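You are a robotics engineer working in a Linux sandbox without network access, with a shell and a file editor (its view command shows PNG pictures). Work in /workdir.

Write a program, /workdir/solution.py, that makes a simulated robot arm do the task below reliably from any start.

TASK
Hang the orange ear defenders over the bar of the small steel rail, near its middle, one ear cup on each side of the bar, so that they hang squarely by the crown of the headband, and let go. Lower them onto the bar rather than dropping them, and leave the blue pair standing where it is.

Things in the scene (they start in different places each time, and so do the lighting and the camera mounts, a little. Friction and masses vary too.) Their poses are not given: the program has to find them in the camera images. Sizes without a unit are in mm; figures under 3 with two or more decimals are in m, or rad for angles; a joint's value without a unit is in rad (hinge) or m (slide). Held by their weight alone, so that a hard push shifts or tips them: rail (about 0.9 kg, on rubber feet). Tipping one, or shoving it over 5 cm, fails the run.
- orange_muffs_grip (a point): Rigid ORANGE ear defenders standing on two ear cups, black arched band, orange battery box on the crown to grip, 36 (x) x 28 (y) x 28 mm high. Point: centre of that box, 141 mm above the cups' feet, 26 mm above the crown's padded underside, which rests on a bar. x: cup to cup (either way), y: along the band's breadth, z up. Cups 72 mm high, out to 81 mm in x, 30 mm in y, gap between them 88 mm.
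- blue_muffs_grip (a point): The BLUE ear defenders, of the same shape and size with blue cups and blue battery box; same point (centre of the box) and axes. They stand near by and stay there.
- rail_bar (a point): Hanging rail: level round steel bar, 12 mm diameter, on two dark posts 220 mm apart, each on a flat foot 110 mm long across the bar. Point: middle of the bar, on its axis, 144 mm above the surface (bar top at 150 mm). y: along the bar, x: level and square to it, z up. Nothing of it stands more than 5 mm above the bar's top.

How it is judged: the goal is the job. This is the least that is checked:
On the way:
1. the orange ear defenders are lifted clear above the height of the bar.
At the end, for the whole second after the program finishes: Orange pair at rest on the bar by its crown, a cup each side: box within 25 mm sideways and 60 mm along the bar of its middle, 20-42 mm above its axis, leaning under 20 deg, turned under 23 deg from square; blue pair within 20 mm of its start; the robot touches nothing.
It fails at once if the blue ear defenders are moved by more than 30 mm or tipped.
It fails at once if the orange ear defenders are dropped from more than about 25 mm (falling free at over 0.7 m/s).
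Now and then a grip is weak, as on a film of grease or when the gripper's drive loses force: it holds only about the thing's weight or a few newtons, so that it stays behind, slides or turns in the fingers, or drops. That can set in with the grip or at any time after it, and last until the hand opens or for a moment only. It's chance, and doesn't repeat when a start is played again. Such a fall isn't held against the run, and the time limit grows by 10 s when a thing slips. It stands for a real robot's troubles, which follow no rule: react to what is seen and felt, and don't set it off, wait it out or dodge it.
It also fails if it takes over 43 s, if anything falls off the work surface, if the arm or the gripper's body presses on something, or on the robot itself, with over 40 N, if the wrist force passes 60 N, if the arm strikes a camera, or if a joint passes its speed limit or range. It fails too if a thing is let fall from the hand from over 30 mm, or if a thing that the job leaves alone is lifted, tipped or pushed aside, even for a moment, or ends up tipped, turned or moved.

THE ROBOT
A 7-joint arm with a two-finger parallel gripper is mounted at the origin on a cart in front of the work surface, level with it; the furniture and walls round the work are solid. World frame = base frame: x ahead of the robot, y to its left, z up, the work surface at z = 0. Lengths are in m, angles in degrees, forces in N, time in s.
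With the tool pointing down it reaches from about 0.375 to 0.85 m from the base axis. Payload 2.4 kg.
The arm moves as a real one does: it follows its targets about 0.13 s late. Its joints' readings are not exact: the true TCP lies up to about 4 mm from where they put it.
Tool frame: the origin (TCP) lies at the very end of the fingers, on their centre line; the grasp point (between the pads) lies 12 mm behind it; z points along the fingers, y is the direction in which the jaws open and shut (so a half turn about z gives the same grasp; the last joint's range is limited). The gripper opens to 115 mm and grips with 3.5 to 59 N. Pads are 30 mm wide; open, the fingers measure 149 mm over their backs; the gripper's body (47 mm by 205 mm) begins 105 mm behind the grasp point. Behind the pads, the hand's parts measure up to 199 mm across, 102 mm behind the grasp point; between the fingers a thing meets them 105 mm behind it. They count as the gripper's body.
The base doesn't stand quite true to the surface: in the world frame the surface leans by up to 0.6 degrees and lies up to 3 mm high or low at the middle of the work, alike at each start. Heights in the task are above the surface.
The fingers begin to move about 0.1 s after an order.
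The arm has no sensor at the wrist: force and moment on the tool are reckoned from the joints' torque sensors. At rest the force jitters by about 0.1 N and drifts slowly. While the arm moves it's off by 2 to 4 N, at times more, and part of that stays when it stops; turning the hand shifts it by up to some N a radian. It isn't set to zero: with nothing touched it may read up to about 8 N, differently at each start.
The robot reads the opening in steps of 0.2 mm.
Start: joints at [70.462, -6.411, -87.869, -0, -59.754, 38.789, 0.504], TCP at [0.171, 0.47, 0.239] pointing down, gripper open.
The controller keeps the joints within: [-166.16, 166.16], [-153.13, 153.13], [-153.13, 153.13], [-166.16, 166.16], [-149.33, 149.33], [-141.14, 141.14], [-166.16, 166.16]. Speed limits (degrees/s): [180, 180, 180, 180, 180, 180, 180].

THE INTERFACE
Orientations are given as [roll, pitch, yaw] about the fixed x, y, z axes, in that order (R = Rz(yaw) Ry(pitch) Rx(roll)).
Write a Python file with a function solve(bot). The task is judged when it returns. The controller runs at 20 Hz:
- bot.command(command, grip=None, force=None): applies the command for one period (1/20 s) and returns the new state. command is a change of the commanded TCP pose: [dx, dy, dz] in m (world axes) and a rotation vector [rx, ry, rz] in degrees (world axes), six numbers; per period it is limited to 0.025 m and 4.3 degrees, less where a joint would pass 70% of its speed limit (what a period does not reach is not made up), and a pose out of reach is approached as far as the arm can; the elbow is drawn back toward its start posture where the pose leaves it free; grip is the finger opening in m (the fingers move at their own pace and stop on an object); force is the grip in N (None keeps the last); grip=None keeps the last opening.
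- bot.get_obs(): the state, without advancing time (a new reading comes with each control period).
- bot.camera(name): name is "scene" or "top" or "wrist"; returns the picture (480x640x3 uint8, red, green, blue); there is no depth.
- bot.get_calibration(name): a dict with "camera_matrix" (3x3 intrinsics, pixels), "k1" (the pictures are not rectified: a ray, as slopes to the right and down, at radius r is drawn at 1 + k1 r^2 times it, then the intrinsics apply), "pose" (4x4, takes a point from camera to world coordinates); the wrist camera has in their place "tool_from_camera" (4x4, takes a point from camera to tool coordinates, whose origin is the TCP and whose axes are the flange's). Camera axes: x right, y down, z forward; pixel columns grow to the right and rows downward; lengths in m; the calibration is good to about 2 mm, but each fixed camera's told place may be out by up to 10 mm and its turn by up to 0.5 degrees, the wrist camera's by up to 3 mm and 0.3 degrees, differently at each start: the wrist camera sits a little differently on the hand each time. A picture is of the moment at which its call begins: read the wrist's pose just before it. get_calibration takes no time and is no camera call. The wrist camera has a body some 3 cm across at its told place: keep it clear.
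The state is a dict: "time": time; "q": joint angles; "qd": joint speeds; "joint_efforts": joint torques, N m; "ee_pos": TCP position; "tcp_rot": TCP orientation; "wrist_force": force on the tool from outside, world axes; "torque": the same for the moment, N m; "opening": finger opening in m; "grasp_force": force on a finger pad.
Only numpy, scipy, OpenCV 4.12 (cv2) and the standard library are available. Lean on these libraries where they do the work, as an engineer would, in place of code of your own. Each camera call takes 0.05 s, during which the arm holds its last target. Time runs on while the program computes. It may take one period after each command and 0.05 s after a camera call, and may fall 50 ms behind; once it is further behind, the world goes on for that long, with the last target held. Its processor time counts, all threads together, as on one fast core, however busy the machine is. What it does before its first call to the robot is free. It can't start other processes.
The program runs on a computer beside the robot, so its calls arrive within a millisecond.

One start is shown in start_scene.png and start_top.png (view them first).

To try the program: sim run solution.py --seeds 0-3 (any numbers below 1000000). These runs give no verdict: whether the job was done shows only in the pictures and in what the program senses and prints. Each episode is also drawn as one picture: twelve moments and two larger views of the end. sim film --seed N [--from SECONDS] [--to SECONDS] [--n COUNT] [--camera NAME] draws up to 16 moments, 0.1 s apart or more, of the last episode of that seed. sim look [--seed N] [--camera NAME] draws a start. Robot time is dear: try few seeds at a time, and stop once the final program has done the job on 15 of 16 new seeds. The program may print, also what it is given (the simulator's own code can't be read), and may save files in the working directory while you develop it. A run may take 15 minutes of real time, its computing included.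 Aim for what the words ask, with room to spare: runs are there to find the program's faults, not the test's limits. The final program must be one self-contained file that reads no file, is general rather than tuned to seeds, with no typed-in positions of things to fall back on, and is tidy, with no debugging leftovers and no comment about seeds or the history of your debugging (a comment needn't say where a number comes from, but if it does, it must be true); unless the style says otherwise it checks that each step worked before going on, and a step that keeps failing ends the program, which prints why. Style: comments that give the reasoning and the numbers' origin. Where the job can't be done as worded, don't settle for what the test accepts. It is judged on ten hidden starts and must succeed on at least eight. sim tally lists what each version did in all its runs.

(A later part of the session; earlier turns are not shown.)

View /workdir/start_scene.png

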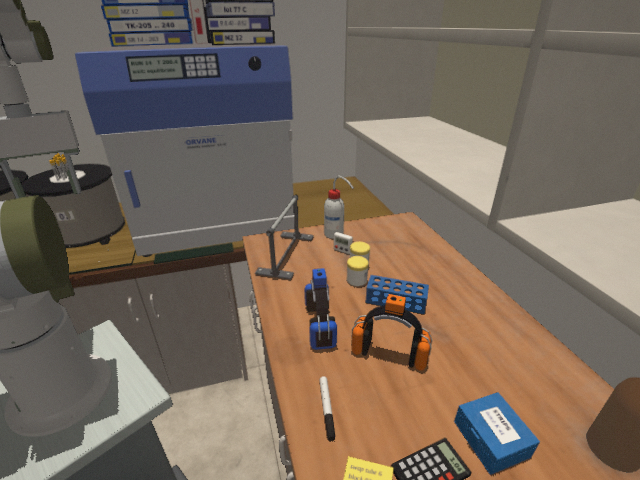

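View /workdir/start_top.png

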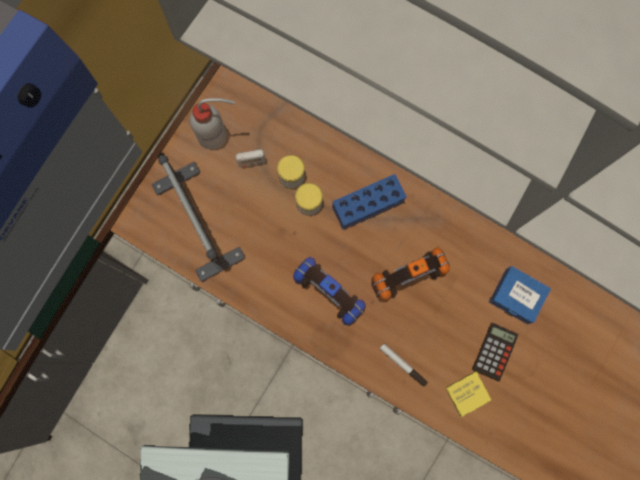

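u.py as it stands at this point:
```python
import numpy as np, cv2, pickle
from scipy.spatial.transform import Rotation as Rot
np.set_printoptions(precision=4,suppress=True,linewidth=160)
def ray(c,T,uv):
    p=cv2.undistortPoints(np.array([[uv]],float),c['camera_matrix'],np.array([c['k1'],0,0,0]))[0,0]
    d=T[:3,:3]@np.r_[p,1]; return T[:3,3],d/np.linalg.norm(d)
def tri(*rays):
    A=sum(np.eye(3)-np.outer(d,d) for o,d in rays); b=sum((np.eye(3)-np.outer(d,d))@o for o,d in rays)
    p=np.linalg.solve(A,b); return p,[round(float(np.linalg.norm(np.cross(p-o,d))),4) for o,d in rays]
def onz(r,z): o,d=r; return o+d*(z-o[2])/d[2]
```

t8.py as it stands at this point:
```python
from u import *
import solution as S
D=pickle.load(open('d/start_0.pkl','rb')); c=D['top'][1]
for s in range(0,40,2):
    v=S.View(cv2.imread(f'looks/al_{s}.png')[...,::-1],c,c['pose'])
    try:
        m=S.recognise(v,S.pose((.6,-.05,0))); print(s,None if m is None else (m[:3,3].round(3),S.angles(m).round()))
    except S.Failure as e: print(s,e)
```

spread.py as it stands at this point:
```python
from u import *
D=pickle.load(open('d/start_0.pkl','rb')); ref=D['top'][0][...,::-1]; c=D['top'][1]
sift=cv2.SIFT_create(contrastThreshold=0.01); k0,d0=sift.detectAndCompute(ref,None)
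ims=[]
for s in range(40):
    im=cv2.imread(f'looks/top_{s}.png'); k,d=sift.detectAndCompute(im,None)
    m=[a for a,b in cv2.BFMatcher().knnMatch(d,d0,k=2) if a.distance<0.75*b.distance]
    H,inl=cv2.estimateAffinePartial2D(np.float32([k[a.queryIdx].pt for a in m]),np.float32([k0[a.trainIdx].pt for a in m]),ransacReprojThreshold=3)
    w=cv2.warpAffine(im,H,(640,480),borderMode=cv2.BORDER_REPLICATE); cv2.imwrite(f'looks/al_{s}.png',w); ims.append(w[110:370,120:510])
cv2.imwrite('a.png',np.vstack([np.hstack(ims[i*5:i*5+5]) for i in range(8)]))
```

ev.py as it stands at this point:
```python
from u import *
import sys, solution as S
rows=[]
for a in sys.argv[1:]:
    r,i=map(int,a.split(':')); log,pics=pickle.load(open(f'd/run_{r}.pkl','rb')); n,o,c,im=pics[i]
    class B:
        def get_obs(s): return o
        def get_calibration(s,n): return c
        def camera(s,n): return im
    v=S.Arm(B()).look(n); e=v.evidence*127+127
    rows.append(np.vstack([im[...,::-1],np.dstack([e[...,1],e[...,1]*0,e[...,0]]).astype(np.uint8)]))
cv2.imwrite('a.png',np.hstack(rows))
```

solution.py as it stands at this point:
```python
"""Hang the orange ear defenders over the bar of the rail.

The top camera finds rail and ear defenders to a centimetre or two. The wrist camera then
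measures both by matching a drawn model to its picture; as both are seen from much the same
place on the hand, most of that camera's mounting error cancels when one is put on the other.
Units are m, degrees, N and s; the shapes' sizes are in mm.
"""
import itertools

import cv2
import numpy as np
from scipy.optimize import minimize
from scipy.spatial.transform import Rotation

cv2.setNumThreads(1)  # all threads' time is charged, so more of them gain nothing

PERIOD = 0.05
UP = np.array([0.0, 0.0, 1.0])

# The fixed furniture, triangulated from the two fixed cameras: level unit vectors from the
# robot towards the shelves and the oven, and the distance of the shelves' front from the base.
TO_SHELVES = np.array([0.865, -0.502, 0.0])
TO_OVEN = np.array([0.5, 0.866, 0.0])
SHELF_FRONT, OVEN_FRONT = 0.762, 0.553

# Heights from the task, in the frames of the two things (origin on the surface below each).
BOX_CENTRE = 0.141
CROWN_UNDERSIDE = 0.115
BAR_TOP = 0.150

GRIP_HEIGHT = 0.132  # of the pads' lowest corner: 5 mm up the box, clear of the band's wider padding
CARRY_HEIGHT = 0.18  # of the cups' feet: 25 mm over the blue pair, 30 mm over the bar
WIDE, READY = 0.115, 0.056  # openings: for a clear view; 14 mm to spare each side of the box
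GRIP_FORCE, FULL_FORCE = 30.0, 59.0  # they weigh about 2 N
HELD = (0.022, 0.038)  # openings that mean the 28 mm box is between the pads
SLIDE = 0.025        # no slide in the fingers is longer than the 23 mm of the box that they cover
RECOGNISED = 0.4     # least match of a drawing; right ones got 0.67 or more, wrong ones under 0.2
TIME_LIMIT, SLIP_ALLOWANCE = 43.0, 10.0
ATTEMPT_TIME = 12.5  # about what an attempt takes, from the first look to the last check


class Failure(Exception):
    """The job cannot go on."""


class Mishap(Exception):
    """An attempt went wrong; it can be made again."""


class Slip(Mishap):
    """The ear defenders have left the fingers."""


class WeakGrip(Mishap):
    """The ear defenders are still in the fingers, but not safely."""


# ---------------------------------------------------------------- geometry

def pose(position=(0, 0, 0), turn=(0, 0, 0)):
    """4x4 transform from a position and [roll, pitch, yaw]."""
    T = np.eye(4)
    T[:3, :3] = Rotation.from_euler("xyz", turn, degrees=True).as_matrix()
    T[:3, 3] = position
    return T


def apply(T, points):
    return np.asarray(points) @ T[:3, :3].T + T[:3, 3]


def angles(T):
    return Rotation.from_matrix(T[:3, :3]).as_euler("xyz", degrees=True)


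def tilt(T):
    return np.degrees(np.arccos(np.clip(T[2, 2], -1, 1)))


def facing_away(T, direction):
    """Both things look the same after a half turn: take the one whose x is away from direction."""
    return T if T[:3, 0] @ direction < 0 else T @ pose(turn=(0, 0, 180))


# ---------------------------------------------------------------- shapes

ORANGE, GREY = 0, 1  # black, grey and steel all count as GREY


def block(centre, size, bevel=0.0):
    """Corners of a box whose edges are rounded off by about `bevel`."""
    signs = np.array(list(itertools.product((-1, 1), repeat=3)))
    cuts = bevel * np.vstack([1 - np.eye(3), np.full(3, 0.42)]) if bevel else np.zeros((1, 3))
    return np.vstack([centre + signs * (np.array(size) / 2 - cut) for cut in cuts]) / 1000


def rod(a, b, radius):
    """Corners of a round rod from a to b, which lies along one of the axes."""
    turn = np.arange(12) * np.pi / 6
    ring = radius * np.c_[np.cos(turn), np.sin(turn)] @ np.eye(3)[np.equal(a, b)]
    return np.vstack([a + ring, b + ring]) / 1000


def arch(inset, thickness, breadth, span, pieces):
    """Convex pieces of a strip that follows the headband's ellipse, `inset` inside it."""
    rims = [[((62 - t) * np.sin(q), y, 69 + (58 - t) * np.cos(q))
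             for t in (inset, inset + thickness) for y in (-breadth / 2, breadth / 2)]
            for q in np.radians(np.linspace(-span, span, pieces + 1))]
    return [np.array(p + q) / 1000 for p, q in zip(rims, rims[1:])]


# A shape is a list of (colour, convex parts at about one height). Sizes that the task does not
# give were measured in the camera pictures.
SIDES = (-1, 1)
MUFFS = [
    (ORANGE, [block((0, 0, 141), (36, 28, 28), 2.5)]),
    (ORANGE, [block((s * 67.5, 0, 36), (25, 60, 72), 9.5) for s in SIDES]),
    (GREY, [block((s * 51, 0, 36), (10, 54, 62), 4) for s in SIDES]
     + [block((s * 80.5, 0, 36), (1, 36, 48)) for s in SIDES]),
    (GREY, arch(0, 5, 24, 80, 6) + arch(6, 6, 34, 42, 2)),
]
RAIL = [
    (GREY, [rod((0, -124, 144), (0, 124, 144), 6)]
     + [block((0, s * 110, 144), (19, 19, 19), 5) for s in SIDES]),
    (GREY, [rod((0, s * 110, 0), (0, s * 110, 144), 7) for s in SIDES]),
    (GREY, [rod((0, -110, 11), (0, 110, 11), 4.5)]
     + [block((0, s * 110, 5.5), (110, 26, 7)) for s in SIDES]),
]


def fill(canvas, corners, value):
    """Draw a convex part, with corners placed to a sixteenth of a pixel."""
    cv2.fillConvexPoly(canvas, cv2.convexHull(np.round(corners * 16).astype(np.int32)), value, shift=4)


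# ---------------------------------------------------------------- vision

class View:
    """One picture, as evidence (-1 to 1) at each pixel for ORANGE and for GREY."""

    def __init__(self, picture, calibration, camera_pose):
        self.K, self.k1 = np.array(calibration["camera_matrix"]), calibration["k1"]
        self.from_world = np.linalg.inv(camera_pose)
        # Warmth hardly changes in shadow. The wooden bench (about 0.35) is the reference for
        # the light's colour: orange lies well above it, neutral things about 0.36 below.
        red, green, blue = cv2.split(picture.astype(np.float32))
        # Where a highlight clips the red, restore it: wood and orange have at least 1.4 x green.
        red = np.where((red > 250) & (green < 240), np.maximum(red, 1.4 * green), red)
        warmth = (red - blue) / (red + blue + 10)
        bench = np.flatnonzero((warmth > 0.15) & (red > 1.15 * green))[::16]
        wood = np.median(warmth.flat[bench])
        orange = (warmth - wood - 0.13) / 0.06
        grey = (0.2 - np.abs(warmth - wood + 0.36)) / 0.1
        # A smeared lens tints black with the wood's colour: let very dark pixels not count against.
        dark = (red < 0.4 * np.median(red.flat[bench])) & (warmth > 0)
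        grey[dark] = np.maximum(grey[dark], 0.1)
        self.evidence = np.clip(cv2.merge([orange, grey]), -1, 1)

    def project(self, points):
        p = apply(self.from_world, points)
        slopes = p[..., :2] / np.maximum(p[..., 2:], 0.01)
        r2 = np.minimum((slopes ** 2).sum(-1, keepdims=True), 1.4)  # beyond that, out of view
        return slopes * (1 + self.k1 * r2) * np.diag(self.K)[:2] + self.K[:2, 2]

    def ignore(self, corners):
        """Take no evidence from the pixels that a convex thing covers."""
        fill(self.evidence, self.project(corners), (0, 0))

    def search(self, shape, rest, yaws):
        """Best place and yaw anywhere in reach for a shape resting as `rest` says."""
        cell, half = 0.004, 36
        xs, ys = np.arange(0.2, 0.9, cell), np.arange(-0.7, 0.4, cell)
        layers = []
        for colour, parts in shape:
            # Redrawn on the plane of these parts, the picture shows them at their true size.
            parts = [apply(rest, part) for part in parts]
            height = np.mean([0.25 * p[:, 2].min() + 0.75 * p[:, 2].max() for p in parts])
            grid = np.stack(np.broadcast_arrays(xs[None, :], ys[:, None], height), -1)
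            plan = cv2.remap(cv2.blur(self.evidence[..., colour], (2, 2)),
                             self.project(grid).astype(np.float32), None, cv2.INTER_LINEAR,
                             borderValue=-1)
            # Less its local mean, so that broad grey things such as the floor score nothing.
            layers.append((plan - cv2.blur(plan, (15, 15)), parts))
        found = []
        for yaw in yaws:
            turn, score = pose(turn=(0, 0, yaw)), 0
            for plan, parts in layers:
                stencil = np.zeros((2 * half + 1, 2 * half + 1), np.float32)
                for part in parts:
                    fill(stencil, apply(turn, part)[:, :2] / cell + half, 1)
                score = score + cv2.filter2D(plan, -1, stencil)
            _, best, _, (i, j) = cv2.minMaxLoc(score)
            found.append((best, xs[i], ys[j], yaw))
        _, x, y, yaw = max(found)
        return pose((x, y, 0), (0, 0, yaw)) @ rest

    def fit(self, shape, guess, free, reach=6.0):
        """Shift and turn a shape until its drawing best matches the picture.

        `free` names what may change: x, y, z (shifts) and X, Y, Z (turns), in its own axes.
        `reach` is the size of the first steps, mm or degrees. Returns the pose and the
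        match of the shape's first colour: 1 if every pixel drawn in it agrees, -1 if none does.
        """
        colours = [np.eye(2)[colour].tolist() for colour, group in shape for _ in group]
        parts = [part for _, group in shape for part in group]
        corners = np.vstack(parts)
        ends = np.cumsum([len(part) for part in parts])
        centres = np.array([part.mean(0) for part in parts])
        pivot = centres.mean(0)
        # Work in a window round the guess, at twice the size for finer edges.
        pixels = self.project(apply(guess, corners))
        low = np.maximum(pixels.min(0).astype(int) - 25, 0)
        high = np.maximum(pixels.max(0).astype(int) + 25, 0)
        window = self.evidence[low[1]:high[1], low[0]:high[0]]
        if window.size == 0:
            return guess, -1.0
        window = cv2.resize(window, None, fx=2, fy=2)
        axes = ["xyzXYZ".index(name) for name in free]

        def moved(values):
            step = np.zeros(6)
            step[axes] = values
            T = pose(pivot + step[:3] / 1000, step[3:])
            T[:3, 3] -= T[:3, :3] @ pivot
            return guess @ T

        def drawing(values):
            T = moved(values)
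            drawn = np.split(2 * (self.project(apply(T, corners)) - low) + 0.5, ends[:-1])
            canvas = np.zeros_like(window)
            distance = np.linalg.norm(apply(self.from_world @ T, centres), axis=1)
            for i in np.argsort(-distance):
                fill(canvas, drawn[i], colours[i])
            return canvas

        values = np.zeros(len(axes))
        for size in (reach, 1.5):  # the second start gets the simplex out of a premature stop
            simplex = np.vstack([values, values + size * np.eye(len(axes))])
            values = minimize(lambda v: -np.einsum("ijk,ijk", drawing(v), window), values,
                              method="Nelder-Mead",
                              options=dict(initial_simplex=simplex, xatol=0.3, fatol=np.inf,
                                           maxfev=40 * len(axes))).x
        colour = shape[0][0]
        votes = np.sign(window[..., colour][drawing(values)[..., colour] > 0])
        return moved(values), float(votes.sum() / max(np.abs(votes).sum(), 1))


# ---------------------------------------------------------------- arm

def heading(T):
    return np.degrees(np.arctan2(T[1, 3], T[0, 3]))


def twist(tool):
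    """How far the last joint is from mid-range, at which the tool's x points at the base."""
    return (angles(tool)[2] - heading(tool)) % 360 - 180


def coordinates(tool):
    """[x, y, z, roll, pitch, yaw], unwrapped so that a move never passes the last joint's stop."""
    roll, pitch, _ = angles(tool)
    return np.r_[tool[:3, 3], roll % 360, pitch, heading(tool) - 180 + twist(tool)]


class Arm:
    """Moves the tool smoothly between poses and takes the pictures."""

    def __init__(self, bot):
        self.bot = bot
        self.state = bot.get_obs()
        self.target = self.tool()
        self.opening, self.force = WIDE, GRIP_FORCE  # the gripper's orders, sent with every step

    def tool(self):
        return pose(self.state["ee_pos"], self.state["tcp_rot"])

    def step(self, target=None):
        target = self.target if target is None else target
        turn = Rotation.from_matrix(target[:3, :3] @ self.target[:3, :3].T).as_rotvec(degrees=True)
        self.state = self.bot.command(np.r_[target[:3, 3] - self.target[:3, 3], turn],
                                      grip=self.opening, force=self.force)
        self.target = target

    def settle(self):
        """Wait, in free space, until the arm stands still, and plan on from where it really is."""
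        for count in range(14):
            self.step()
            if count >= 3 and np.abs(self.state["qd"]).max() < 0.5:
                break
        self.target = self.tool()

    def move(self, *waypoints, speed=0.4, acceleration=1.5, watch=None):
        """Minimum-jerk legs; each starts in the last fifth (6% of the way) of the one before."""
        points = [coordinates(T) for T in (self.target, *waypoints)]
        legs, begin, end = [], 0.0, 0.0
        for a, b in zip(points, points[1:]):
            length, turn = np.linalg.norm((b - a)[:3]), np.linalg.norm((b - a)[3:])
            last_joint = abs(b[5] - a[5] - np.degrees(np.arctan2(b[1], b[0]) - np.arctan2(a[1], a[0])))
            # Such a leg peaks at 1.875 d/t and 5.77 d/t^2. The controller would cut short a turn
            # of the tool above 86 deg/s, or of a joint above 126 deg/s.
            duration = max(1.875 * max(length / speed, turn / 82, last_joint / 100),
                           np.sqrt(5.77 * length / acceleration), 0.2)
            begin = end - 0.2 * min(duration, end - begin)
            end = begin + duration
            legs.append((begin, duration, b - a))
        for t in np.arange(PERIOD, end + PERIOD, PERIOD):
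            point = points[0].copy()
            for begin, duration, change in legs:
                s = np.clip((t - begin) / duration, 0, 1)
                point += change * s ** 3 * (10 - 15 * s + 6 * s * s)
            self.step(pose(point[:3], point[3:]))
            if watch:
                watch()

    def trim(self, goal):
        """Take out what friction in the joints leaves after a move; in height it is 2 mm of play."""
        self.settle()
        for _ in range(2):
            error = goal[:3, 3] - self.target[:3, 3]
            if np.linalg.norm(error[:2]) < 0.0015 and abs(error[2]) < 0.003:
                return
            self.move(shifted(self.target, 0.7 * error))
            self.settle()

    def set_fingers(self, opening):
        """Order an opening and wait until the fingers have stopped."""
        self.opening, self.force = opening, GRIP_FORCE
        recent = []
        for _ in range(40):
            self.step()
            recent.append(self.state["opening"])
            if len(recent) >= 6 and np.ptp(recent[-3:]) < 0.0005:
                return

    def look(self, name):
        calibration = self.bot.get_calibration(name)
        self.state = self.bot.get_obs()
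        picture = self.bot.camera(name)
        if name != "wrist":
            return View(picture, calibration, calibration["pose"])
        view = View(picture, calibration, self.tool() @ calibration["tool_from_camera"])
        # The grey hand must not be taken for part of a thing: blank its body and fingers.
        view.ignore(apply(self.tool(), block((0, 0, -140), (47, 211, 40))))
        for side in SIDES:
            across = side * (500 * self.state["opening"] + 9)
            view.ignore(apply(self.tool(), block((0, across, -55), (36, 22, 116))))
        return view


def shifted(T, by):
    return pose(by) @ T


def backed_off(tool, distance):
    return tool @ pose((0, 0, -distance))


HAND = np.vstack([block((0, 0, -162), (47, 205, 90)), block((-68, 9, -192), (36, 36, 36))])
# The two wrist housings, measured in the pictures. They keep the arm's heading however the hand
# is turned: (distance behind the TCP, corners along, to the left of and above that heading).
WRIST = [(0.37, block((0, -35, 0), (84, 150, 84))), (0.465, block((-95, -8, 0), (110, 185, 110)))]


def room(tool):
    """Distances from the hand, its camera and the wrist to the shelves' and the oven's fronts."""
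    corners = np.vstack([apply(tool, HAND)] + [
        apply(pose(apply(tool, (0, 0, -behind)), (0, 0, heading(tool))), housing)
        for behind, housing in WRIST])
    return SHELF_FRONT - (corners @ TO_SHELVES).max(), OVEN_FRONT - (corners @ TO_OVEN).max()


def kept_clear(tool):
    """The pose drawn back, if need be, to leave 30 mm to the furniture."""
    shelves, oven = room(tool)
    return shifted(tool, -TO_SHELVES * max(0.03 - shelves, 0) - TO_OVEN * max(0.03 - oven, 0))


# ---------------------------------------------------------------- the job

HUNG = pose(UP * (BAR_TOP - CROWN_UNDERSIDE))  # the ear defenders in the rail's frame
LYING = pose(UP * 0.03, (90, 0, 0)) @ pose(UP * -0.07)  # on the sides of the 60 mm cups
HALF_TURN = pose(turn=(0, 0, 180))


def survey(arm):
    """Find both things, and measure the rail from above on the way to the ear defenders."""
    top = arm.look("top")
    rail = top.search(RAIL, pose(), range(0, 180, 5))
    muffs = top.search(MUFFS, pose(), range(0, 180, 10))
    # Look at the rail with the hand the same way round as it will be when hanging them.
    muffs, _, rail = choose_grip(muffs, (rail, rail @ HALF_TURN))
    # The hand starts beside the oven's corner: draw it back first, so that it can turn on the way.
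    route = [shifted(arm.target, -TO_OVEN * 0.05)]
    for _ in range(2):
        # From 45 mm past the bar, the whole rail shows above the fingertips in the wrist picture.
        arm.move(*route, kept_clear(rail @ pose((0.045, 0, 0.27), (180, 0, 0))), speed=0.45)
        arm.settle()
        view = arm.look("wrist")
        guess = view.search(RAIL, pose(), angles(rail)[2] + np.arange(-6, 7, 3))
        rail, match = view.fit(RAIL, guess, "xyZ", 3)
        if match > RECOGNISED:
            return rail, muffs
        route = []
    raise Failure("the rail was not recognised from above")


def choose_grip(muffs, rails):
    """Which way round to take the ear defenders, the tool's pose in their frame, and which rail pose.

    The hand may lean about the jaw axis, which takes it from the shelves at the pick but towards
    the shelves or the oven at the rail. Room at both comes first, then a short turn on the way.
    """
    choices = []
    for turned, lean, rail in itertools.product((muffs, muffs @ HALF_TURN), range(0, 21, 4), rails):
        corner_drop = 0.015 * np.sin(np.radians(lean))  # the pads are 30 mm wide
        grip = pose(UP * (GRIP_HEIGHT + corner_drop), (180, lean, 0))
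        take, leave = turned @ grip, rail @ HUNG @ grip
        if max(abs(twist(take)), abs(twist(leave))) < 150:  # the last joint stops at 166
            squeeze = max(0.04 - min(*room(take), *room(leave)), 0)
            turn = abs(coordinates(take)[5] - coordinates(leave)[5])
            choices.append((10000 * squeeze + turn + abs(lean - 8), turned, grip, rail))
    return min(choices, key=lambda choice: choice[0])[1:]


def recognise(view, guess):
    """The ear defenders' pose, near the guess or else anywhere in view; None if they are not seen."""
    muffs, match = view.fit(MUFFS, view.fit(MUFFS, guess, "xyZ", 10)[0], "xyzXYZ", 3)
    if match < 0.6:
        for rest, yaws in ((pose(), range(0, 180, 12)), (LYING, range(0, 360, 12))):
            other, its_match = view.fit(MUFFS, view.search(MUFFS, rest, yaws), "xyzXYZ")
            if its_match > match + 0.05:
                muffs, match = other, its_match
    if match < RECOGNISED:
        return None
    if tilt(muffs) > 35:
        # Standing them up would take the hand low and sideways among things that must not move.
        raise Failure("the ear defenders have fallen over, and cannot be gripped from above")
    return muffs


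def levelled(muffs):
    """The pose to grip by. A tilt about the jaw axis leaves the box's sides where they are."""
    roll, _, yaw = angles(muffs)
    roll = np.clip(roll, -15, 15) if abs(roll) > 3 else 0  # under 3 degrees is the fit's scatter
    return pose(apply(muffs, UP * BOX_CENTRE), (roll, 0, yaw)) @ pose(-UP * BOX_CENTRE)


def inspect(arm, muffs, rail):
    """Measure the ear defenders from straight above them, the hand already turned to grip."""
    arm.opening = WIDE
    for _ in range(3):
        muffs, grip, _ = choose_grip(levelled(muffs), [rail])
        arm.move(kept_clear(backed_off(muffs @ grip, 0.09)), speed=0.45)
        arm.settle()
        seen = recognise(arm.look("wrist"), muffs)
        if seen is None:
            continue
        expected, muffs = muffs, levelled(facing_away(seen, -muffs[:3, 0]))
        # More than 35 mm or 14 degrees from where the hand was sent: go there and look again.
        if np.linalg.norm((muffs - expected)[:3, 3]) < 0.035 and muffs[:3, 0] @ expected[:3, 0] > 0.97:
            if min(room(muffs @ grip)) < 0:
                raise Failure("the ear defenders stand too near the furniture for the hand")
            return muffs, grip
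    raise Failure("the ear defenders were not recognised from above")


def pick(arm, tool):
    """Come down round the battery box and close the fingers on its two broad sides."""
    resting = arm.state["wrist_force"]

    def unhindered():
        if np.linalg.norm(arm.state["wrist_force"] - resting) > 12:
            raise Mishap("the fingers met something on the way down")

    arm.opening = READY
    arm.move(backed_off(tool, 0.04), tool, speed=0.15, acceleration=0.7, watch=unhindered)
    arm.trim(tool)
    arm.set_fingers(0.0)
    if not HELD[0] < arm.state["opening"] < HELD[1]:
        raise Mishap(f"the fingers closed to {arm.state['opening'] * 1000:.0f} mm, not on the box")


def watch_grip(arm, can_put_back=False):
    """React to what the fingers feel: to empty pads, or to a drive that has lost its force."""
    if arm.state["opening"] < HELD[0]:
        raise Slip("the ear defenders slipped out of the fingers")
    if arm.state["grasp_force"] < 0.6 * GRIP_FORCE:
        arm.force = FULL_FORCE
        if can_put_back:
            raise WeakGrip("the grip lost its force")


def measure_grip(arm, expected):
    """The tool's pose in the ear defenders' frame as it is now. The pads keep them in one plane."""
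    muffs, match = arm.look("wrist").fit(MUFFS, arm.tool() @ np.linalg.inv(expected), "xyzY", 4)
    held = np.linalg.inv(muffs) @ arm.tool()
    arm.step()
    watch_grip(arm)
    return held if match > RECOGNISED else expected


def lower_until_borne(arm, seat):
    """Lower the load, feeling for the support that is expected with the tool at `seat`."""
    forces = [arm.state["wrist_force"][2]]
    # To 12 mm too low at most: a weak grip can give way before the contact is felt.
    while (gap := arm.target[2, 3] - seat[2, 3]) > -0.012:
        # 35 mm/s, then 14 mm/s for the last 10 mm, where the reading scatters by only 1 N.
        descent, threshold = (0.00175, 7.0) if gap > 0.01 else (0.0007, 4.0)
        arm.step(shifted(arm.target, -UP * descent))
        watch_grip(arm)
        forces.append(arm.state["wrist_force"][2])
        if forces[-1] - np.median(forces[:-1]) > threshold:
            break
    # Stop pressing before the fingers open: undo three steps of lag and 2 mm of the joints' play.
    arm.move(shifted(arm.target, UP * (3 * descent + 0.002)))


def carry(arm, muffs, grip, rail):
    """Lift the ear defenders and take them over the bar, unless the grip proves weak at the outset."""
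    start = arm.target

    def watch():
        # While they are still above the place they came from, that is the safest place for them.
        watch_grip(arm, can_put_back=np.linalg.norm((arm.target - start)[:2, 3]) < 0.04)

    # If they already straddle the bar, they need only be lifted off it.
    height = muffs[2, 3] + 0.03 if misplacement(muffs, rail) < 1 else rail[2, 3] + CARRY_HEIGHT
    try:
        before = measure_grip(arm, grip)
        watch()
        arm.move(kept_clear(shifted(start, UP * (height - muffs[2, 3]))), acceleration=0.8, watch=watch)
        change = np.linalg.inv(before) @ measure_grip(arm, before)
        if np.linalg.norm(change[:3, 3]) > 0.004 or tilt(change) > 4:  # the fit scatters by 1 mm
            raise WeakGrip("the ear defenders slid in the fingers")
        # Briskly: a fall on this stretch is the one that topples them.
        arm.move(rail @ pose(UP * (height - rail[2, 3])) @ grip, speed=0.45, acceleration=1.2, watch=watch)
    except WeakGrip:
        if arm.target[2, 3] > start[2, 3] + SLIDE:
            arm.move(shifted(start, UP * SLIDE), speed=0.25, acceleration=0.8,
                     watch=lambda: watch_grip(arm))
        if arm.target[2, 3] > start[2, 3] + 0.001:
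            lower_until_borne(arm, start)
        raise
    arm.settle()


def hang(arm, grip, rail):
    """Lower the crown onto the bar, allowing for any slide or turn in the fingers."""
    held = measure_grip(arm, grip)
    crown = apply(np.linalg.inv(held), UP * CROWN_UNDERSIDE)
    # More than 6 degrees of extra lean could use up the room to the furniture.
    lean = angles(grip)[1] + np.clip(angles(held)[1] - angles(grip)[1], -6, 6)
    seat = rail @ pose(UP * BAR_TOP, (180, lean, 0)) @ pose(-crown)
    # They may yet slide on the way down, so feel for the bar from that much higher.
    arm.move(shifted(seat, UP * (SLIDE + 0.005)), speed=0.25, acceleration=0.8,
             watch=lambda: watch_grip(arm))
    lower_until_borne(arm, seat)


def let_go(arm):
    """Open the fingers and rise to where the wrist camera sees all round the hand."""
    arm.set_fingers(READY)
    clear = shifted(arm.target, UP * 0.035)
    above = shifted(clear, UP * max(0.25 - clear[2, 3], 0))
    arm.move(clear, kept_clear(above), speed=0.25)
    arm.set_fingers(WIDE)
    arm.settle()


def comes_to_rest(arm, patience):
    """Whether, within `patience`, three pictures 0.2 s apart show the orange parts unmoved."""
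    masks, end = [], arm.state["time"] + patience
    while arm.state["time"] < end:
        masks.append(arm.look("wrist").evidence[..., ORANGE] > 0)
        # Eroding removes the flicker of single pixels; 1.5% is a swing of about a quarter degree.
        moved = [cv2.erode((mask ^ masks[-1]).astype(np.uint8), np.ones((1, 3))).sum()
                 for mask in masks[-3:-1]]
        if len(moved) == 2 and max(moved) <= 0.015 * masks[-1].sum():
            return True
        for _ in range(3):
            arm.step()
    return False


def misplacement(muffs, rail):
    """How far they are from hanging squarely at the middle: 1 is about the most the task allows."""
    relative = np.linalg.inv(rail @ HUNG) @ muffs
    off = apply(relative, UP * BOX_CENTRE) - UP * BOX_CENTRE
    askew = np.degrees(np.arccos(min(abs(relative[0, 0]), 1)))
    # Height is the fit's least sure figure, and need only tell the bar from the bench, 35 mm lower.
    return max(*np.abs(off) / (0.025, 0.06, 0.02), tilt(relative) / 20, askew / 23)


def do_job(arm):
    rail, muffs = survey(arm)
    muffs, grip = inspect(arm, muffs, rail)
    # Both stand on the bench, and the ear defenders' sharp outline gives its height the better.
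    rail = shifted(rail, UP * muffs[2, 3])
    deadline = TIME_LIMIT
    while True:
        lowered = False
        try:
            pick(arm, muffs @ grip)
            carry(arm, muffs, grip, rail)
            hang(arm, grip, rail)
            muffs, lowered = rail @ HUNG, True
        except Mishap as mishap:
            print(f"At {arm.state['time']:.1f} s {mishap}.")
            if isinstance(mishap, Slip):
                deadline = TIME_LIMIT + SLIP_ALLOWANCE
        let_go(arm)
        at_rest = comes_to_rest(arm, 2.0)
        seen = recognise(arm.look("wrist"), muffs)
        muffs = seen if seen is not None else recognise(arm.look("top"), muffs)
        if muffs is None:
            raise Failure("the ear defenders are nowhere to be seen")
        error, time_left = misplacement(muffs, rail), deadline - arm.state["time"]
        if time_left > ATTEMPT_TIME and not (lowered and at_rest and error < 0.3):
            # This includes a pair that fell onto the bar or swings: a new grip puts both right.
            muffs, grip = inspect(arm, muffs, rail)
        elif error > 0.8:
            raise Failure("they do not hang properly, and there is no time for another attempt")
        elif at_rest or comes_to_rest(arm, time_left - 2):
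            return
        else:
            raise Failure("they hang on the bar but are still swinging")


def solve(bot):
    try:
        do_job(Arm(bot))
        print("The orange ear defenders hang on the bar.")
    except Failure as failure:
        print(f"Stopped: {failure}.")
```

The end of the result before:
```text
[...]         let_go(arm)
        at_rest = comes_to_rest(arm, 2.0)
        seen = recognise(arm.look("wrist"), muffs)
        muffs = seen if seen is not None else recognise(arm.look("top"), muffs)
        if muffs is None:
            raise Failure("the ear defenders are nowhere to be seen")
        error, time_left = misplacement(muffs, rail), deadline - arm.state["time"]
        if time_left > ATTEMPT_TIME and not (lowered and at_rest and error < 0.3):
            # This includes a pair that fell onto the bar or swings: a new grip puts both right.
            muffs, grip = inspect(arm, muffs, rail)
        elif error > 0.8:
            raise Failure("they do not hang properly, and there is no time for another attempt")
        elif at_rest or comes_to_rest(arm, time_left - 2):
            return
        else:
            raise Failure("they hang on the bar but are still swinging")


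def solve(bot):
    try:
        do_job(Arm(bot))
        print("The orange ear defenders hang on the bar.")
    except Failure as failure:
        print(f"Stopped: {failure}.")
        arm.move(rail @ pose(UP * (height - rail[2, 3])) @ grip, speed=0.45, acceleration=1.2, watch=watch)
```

```bash
cd /workdir; python3 - <<'E'
s=open('solution.py').read()
def rep(a,b):
    global s
    assert a in s,a
    s=s.replace(a,b)
helpers='''def shifted(T, by):
    return pose(by) @ T


def backed_off(tool, distance):
    return tool @ pose((0, 0, -distance))


'''
rep(helpers,'''# ---------------------------------------------------------------- clearance

# In the tool's frame: the gripper's body (about 90 mm tall in the pictures) and the wrist camera.
''')
rep('def facing_away',helpers+'def facing_away')
rep('''    """Both things look the same after a half turn: take the one whose x is away from direction."""
    return T if T[:3, 0] @ direction < 0 else T @ pose(turn=(0, 0, 180))
''','''    """Of a pose and its half turn, which look alike, the one whose x points along `direction`."""
    return T if T[:3, 0] @ direction > 0 else T @ HALF_TURN
''')
rep('def facing_away','def facing'); rep('facing_away(seen, -muffs[:3, 0])','facing(seen, muffs[:3, 0])')
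rep('HALF_TURN = pose(turn=(0, 0, 180))\n','')
rep('def apply(T','HALF_TURN = pose(turn=(0, 0, 180))\n\n\ndef apply(T')
rep("and the distance of the shelves' front from the base.","and the distances of their fronts from the base.")
a=s.index('GRIP_HEIGHT = 0.132'); b=s.index('class Failure')
s=s[:a]+'''GRIP_HEIGHT = 0.132    # of the pads' lowest corner: 5 mm up the box, above the band's wider padding
CARRY_HEIGHT = 0.18    # of the cups' feet: 25 mm over the blue pair, 30 mm over the bar
WIDE = 0.115           # opening for a clear view between the fingers
READY = 0.056          # opening with 14 mm to spare on each side of the box
HELD = (0.022, 0.038)  # openings that mean the 28 mm box is between the pads
GRIP_FORCE = 30.0      # ample for their weight, about 2 N, and leaves force in reserve
FULL_FORCE = 59.0
SLIDE = 0.025          # bounds a slide in the fingers: the pads cover at most 23 mm of the box
RECOGNISED = 0.4       # least match of a drawing: a right one gets 0.6 or more, a wrong one 0.2
TIME_LIMIT, SLIP_ALLOWANCE = 43.0, 10.0
ATTEMPT_TIME = 12.5    # about what an attempt takes, from the first look to the last check


'''+s[b:]
rep('''        if max(abs(twist(take)), abs(twist(leave))) < 150:  # the last joint stops at 166
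            squeeze = max(0.04 - min(*room(take), *room(leave)), 0)
            turn = abs(coordinates(take)[5] - coordinates(leave)[5])
            choices.append((10000 * squeeze + turn + abs(lean - 8), turned, grip, rail))
''','''        near_stop = sum(abs(twist(tool)) > 150 for tool in (take, leave))  # the joint stops at 166
        squeeze = max(0.04 - min(*room(take), *room(leave)), 0)
        turn = abs(coordinates(take)[5] - coordinates(leave)[5])
        # A millimetre of room is worth 10 degrees of turn. At 8 degrees of lean the camera
        # is about over the near half of the band, and sees both cups.
        choices.append(((near_stop, 10000 * squeeze + turn + abs(lean - 8)), turned, grip, rail))
''')
rep('''At 8 degrees of lean the camera
        # is about over the near half of the band, and sees both cups.''','''All else equal, a lean of 8 degrees
        # brings the camera far enough over the box to see both cups well.''')
rep('''        # Warmth hardly changes in shadow. The wooden bench (about 0.35) is the reference for
        # the light's colour: orange lies well above it, neutral things about 0.36 below.
        red, green, blue = cv2.split(picture.astype(np.float32))
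        # Where a highlight clips the red, restore it: wood and orange have at least 1.4 x green.
        red = np.where((red > 250) & (green < 240), np.maximum(red, 1.4 * green), red)
''','''        red, green, blue = cv2.split(picture.astype(np.float32))
        # Where a highlight clips the red, restore it: in wood it is 1.4 x green, in orange more.
        red = np.where((red > 250) & (green < 240), np.maximum(red, 1.4 * green), red)
        # Warmth hardly changes in shadow. The wooden bench (about 0.35) is the reference for the
        # light's colour: orange lies about 0.3 above it, neutral things about 0.36 below.
''')
rep('''        arm.move(kept_clear(shifted(start, UP * (height - muffs[2, 3]))), acceleration=0.8, watch=watch)
''','''        lifted = kept_clear(shifted(start, UP * (height - muffs[2, 3])))
        arm.move(lifted, acceleration=0.8, watch=watch)
''')
rep('''        arm.move(rail @ pose(UP * (height - rail[2, 3])) @ grip, speed=0.45, acceleration=1.2, watch=watch)
''','''        over_bar = shifted(rail, UP * (height - rail[2, 3])) @ grip
        arm.move(over_bar, speed=0.45, acceleration=1.2, watch=watch)
''')
rep('''def do_job(arm):
''','''def do_job(arm):
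    """Hang them, trying again while there is time. Returns how far from ideal they hang."""
''')
rep('''time_left - 2):
            return
''','''time_left - 2):
            return error
''')
rep('''        do_job(Arm(bot))
        print("The orange ear defenders hang on the bar.")
''','''        error = do_job(Arm(bot))
        print(f"The orange ear defenders hang still on the bar, using {error:.0%} of the tolerance.")
''')
open('solution.py','w').write(s)
E
python3 -m pyflakes solution.py 2>/dev/null; for s in $(seq 40 99); do f=$(sim look --seed $s --camera top | awk '{print $2}'); cp $f looks/top_$s.png; done
cat > t9.py <<'E'
from u import *
import solution as S
D=pickle.load(open('d/start_0.pkl','rb')); c=D['top'][1]; T=[]
for s in range(40,100):
    im=cv2.imread(f'looks/top_{s}.png'); v=S.View(im[...,::-1],c,c['pose'])
    r=v.search(S.RAIL,S.pose(),range(0,180,5)); m=v.search(S.MUFFS,S.pose(),range(0,180,10))
    for X,a,b in ((r,(0,-.11,.144),(0,.11,.144)),(m,(-.07,0,.07),(.07,0,.07))):
        p=v.project(S.apply(X,[a,b])).round().astype(int); cv2.line(im,p[0].tolist(),p[1].tolist(),(0,255,0),2)
    T.append(cv2.resize(im[110:370,120:510],(195,130),interpolation=cv2.INTER_AREA))
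cv2.imwrite('a.png',np.vstack([np.hstack(T[i*10:i*10+10]) for i in range(6)]))
for r,i in ((23,3),(22,11),(24,4)):
    log,pics=pickle.load(open(f'd/run_{r}.pkl','rb')); n,o,cc,im=pics[i]
    class B:
        def get_obs(s): return o
        def get_calibration(s,n): return cc
        def camera(s,n): return im
        def command(s,*a,**k): return o
    a=S.Arm(B()); g=S.pose((0,0,.134),(180,20 if r==22 else 8,0))
    for d in (S.pose(),S.pose((0,0,-.02)),S.pose((0,0,.02)),S.pose((0,0,.14),(0,10,0))@S.pose((0,0,-.15))):
        h=S.measure_grip(a,d@g); print(r,h[:3,3],S.angles(h).round(1))
E
python3 t9.py
```

View /workdir/a.png

```text
23 [-0.001   0.0018  0.1312] [180.    8.3   0. ]
23 [-0.001   0.0018  0.1311] [180.    8.4   0. ]
23 [-0.0012  0.0017  0.1312] [180.    8.3   0. ]
23 [-0.0013  0.0019  0.1312] [180.    8.3   0. ]
22 [-0.0006  0.0016  0.1325] [180.   20.6   0. ]
22 [-0.0004  0.0016  0.1345] [180.   20.3   0. ]
22 [0.0009 0.0014 0.1451] [180.   19.3   0. ]
22 [-0.0006  0.0015  0.1337] [180.   20.4   0. ]
24 [0.0002 0.0008 0.1321] [180.    7.6   0. ]
24 [0.0004 0.0008 0.1321] [180.    7.7   0. ]
24 [0.0003 0.0006 0.1319] [180.    7.7   0. ]
24 [0.0005 0.0006 0.1317] [180.    7.8   0. ]
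```

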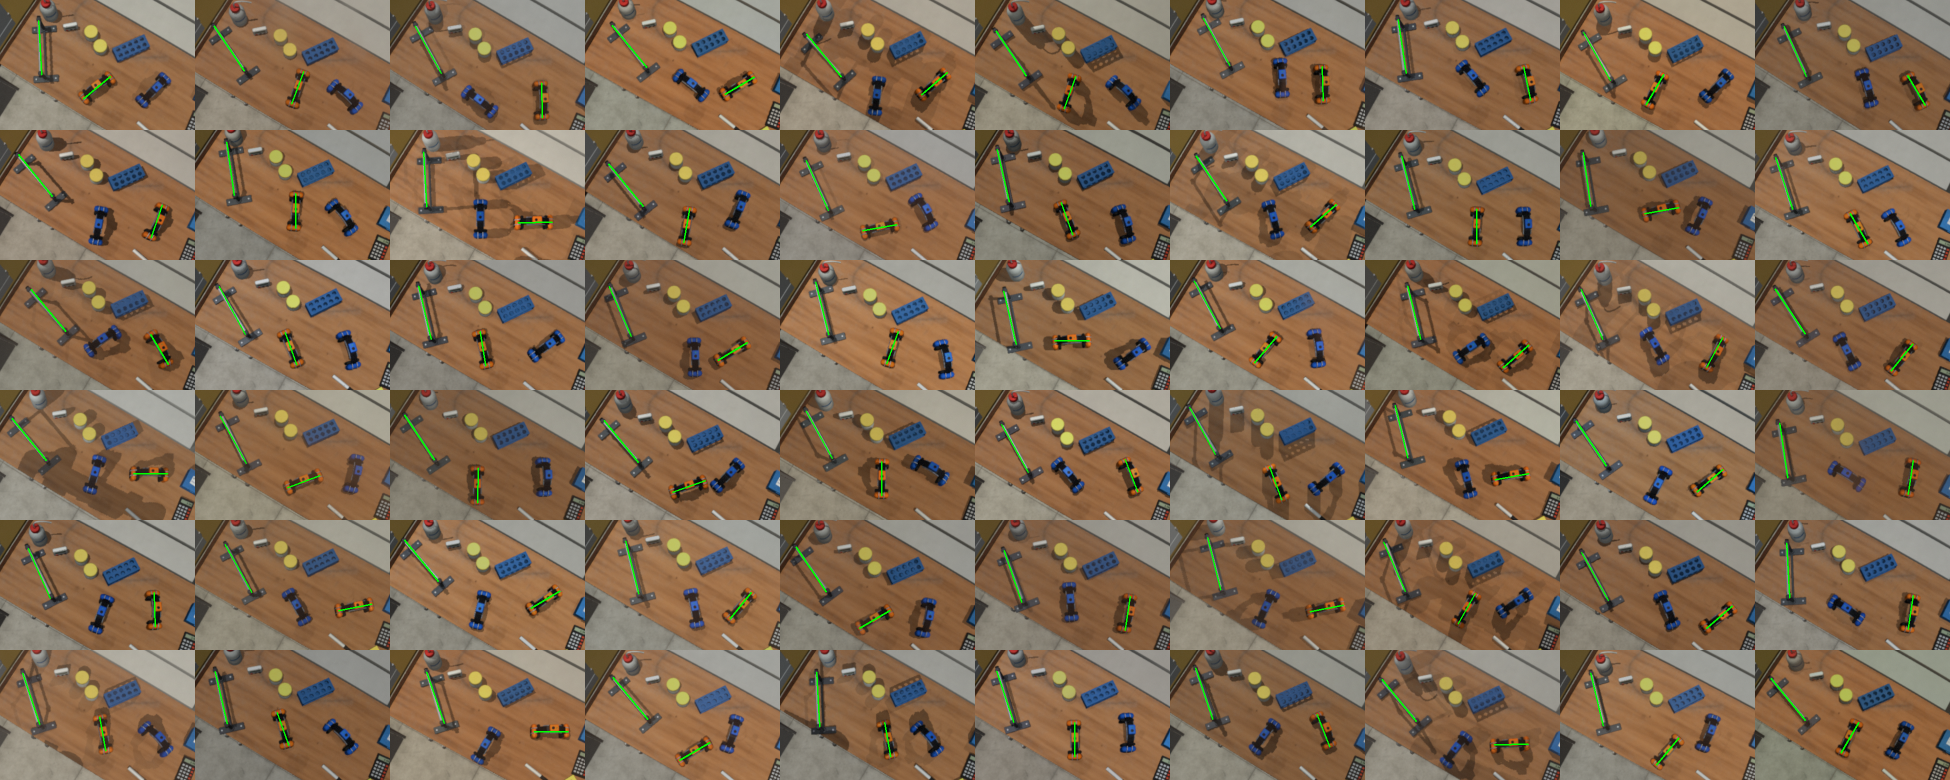

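```bash
cd /workdir; sim run solution.py --seeds 1000-1007
```

```text
seed 1000: ran (19.71 s, 0.56 s of it while the program computed)
  peaks (forces smoothed over 0.04 s; joint_speed as a share of its limit): {'wrist_N': 7.36, 'joint_speed': 0.6}
  printed:
    The orange ear defenders hang still on the bar, using 8% of the tolerance.
seed 1001: ran (18.42 s, 0.47 s of it while the program computed)
  peaks (forces smoothed over 0.04 s; joint_speed as a share of its limit): {'wrist_N': 6.94, 'joint_speed': 0.28}
  printed:
    The orange ear defenders hang still on the bar, using 5% of the tolerance.
seed 1002: ran (17.53 s, 0.48 s of it while the program computed)
  peaks (forces smoothed over 0.04 s; joint_speed as a share of its limit): {'wrist_N': 7.32, 'joint_speed': 0.25}
  printed:
    The orange ear defenders hang still on the bar, using 5% of the tolerance.
seed 1003: ran (18.37 s, 0.47 s of it while the program computed)
  peaks (forces smoothed over 0.04 s; joint_speed as a share of its limit): {'wrist_N': 5.88, 'joint_speed': 0.51}
  printed:
    The orange ear defenders hang still on the bar, using 5% of the tolerance.
seed 1004: ran (17.69 s, 0.54 s of it while the program computed)
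  peaks (forces smoothed over 0.04 s; joint_speed as a share of its limit): {'wrist_N': 8.45, 'joint_speed': 0.57}
  printed:
    The orange ear defenders hang still on the bar, using 6% of the tolerance.
seed 1005: ran (17.92 s, 0.57 s of it while the program computed)
  peaks (forces smoothed over 0.04 s; joint_speed as a share of its limit): {'wrist_N': 7.75, 'joint_speed': 0.51}
  printed:
    The orange ear defenders hang still on the bar, using 2% of the tolerance.
seed 1006: ran (19.09 s, 0.54 s of it while the program computed)
  peaks (forces smoothed over 0.04 s; joint_speed as a share of its limit): {'wrist_N': 5.31, 'joint_speed': 0.41}
  printed:
    The orange ear defenders hang still on the bar, using 3% of the tolerance.
seed 1007: ran (17.39 s, 0.44 s of it while the program computed)
  peaks (forces smoothed over 0.04 s; joint_speed as a share of its limit): {'wrist_N': 5.4, 'joint_speed': 0.32}
  printed:
    The orange ear defenders hang still on the bar, using 7% of the tolerance.
seed 1000 drawn, picture: /workdir/pics/film_35_1000.png
seed 1001 drawn, picture: /workdir/pics/film_35_1001.png
seed 1002 drawn, picture: /workdir/pics/film_35_1002.png
seed 1003 drawn, picture: /workdir/pics/film_35_1003.png
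seed 1004 drawn, picture: /workdir/pics/film_35_1004.png
seed 1005 drawn, picture: /workdir/pics/film_35_1005.png
seed 1006 drawn, picture: /workdir/pics/film_35_1006.png
seed 1007 drawn, picture: /workdir/pics/film_35_1007.png
8 run
```

```bash
cd /workdir; sim run solution.py --seeds 1008-1015 | grep -v drawn; sim tally; python3 -c "
import cv2,numpy as np,glob
T=[]
for s in range(1000,1016):
    im=cv2.imread(glob.glob(f'pics/film_*_{s}.png')[0]); a=im[675:,100:500][50:400]; b=cv2.resize(im[450:675,900:1200][20:195,80:230],(300,350))
    T.append(cv2.resize(cv2.putText(np.hstack([a,b]),str(s),(5,25),0,.9,(0,255,255),2),None,fx=.7,fy=.7,interpolation=cv2.INTER_AREA))
cv2.imwrite('a.png',np.vstack([np.hstack(T[i*4:i*4+4]) for i in range(4)]))"
```

View /workdir/a.png

```text
seed 1008: ran (16.77 s, 0.57 s of it while the program computed)
  peaks (forces smoothed over 0.04 s; joint_speed as a share of its limit): {'wrist_N': 6.8, 'joint_speed': 0.26}
  printed:
    The orange ear defenders hang still on the bar, using 4% of the tolerance.
seed 1009: ran (17.81 s, 0.51 s of it while the program computed)
  peaks (forces smoothed over 0.04 s; joint_speed as a share of its limit): {'wrist_N': 5.02, 'joint_speed': 0.57}
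  printed:
    The orange ear defenders hang still on the bar, using 4% of the tolerance.
seed 1010: ran (17.03 s, 0.43 s of it while the program computed)
  peaks (forces smoothed over 0.04 s; joint_speed as a share of its limit): {'wrist_N': 6.07, 'joint_speed': 0.49}
  printed:
    The orange ear defenders hang still on the bar, using 3% of the tolerance.
seed 1011: ran (17.38 s, 0.48 s of it while the program computed)
  peaks (forces smoothed over 0.04 s; joint_speed as a share of its limit): {'wrist_N': 6.92, 'joint_speed': 0.4}
  printed:
    The orange ear defenders hang still on the bar, using 3% of the tolerance.
seed 1012: ran (16.89 s, 0.39 s of it while the program computed)
  peaks (forces smoothed over 0.04 s; joint_speed as a share of its limit): {'wrist_N': 9.11, 'joint_speed': 0.25}
  printed:
    The orange ear defenders hang still on the bar, using 3% of the tolerance.
seed 1013: ran (18.77 s, 0.47 s of it while the program computed)
  peaks (forces smoothed over 0.04 s; joint_speed as a share of its limit): {'wrist_N': 5.66, 'joint_speed': 0.52}
  printed:
    The orange ear defenders hang still on the bar, using 3% of the tolerance.
seed 1014: ran (17.42 s, 0.42 s of it while the program computed)
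  peaks (forces smoothed over 0.04 s; joint_speed as a share of its limit): {'wrist_N': 5.4, 'joint_speed': 0.54}
  printed:
    The orange ear defenders hang still on the bar, using 1% of the tolerance.
seed 1015: ran (25.78 s, 0.38 s of it while the program computed)
  peaks (forces smoothed over 0.04 s; joint_speed as a share of its limit): {'wrist_N': 7.96, 'joint_speed': 0.61}
  printed:
    At 9.3 s the grip lost its force.
    The orange ear defenders hang still on the bar, using 3% of the tolerance.
8 run
version 1, probe.py: 1 runs, on seeds 0; peak wrist force 1 N, highest fall 0 mm, largest shift of a thing to be left alone 0 mm
version 2, probe2.py: 1 runs, on seeds 0; peak wrist force 2 N, highest fall 0 mm, largest shift of a thing to be left alone 0 mm
version 3, dev.py: 1 runs, on seeds 0; peak wrist force 4 N, highest fall 0 mm, largest shift of a thing to be left alone 0 mm
version 4, dev.py: 3 runs, on seeds 3,14,31; peak wrist force 6 N, highest fall 0 mm, largest shift of a thing to be left alone 0 mm
version 5, dev.py: 8 runs, on seeds 12-19; peak wrist force 8 N, highest fall 0 mm, largest shift of a thing to be left alone 0 mm
version 6, dev.py: 4 runs, on seeds 5-7,9; peak wrist force 7 N, highest fall 124 mm, largest shift of a thing to be left alone 0 mm
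version 7, dev.py: 4 runs, on seeds 20-23; peak wrist force 6 N, highest fall 144 mm, largest shift of a thing to be left alone 88 mm
version 8, dev.py: 2 runs, on seeds 24-25; peak wrist force 45 N, highest fall 45 mm, largest shift of a thing to be left alone 0 mm
version 9, dev.py: 2 runs, on seeds 24-25; peak wrist force 8 N, highest fall 51 mm, largest shift of a thing to be left alone 0 mm
version 10, dev.py: 1 runs, on seeds 26; peak wrist force 5 N, highest fall 51 mm, largest shift of a thing to be left alone 0 mm
version 11, solution.py as it stands: 16 runs, on seeds 1000-1015; peak wrist force 9 N, highest fall 0 mm, largest shift of a thing to be left alone 0 mm
```

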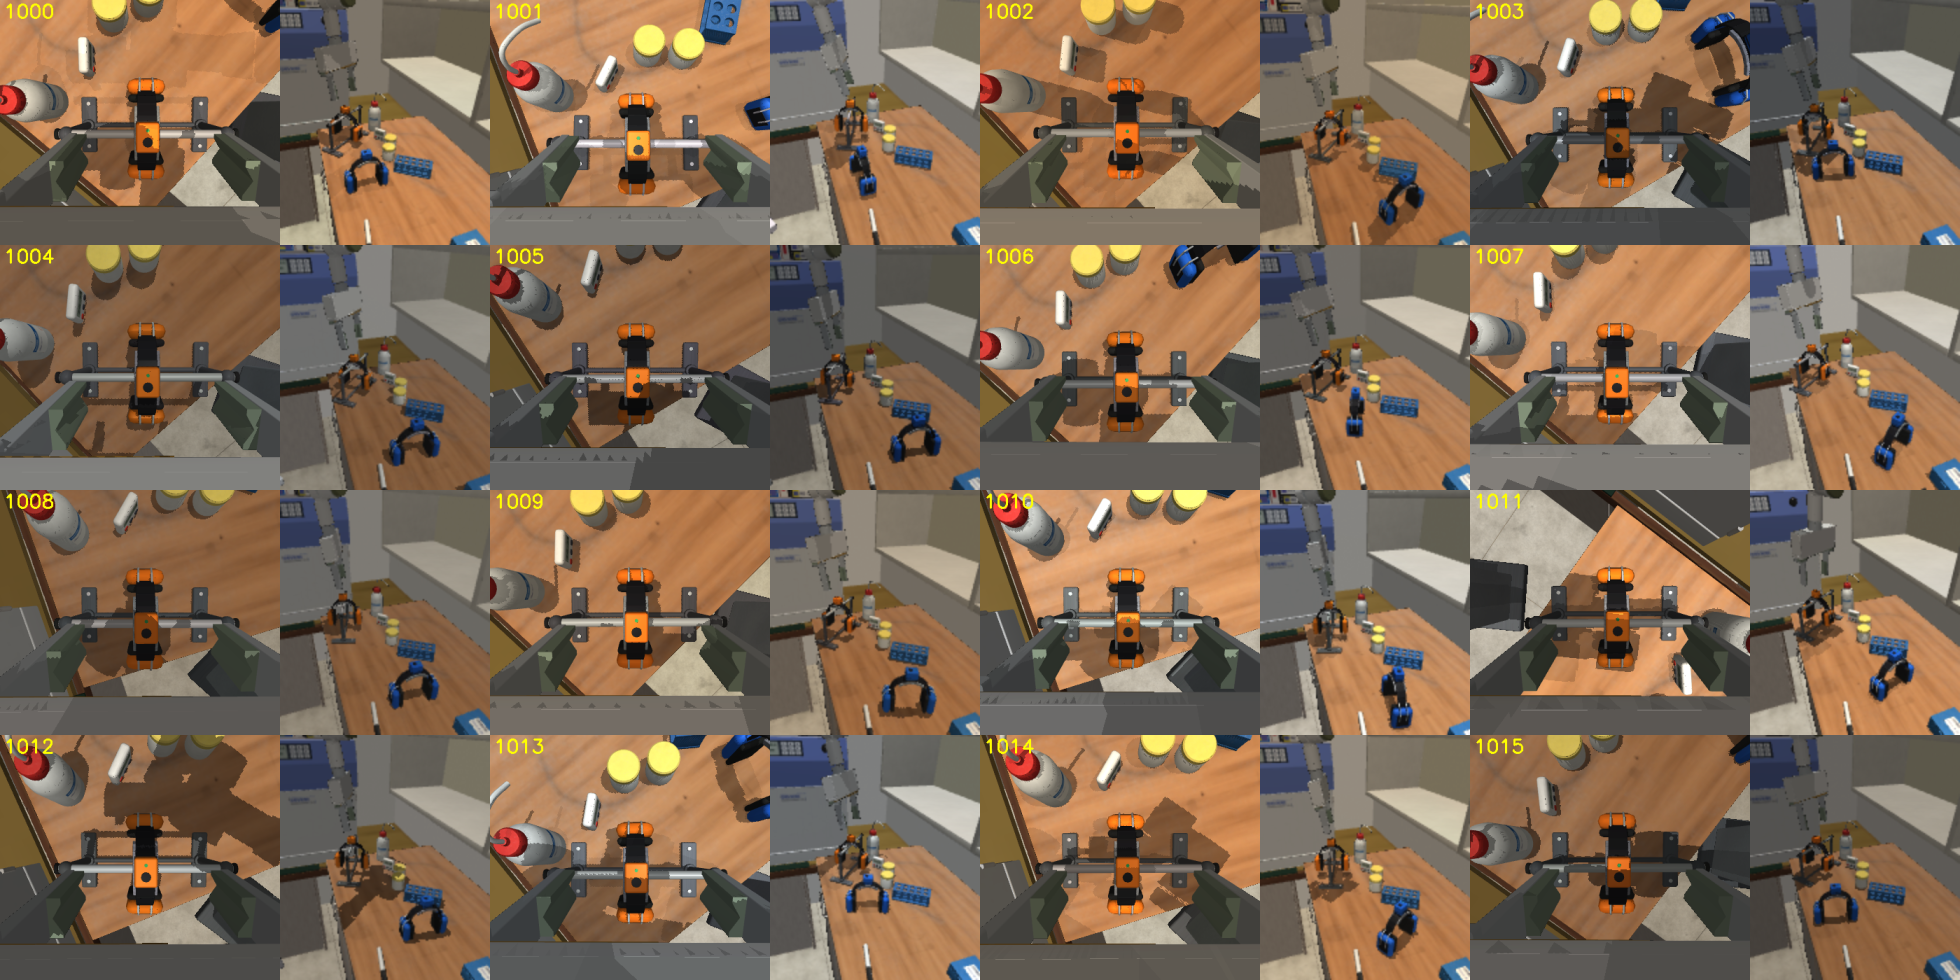

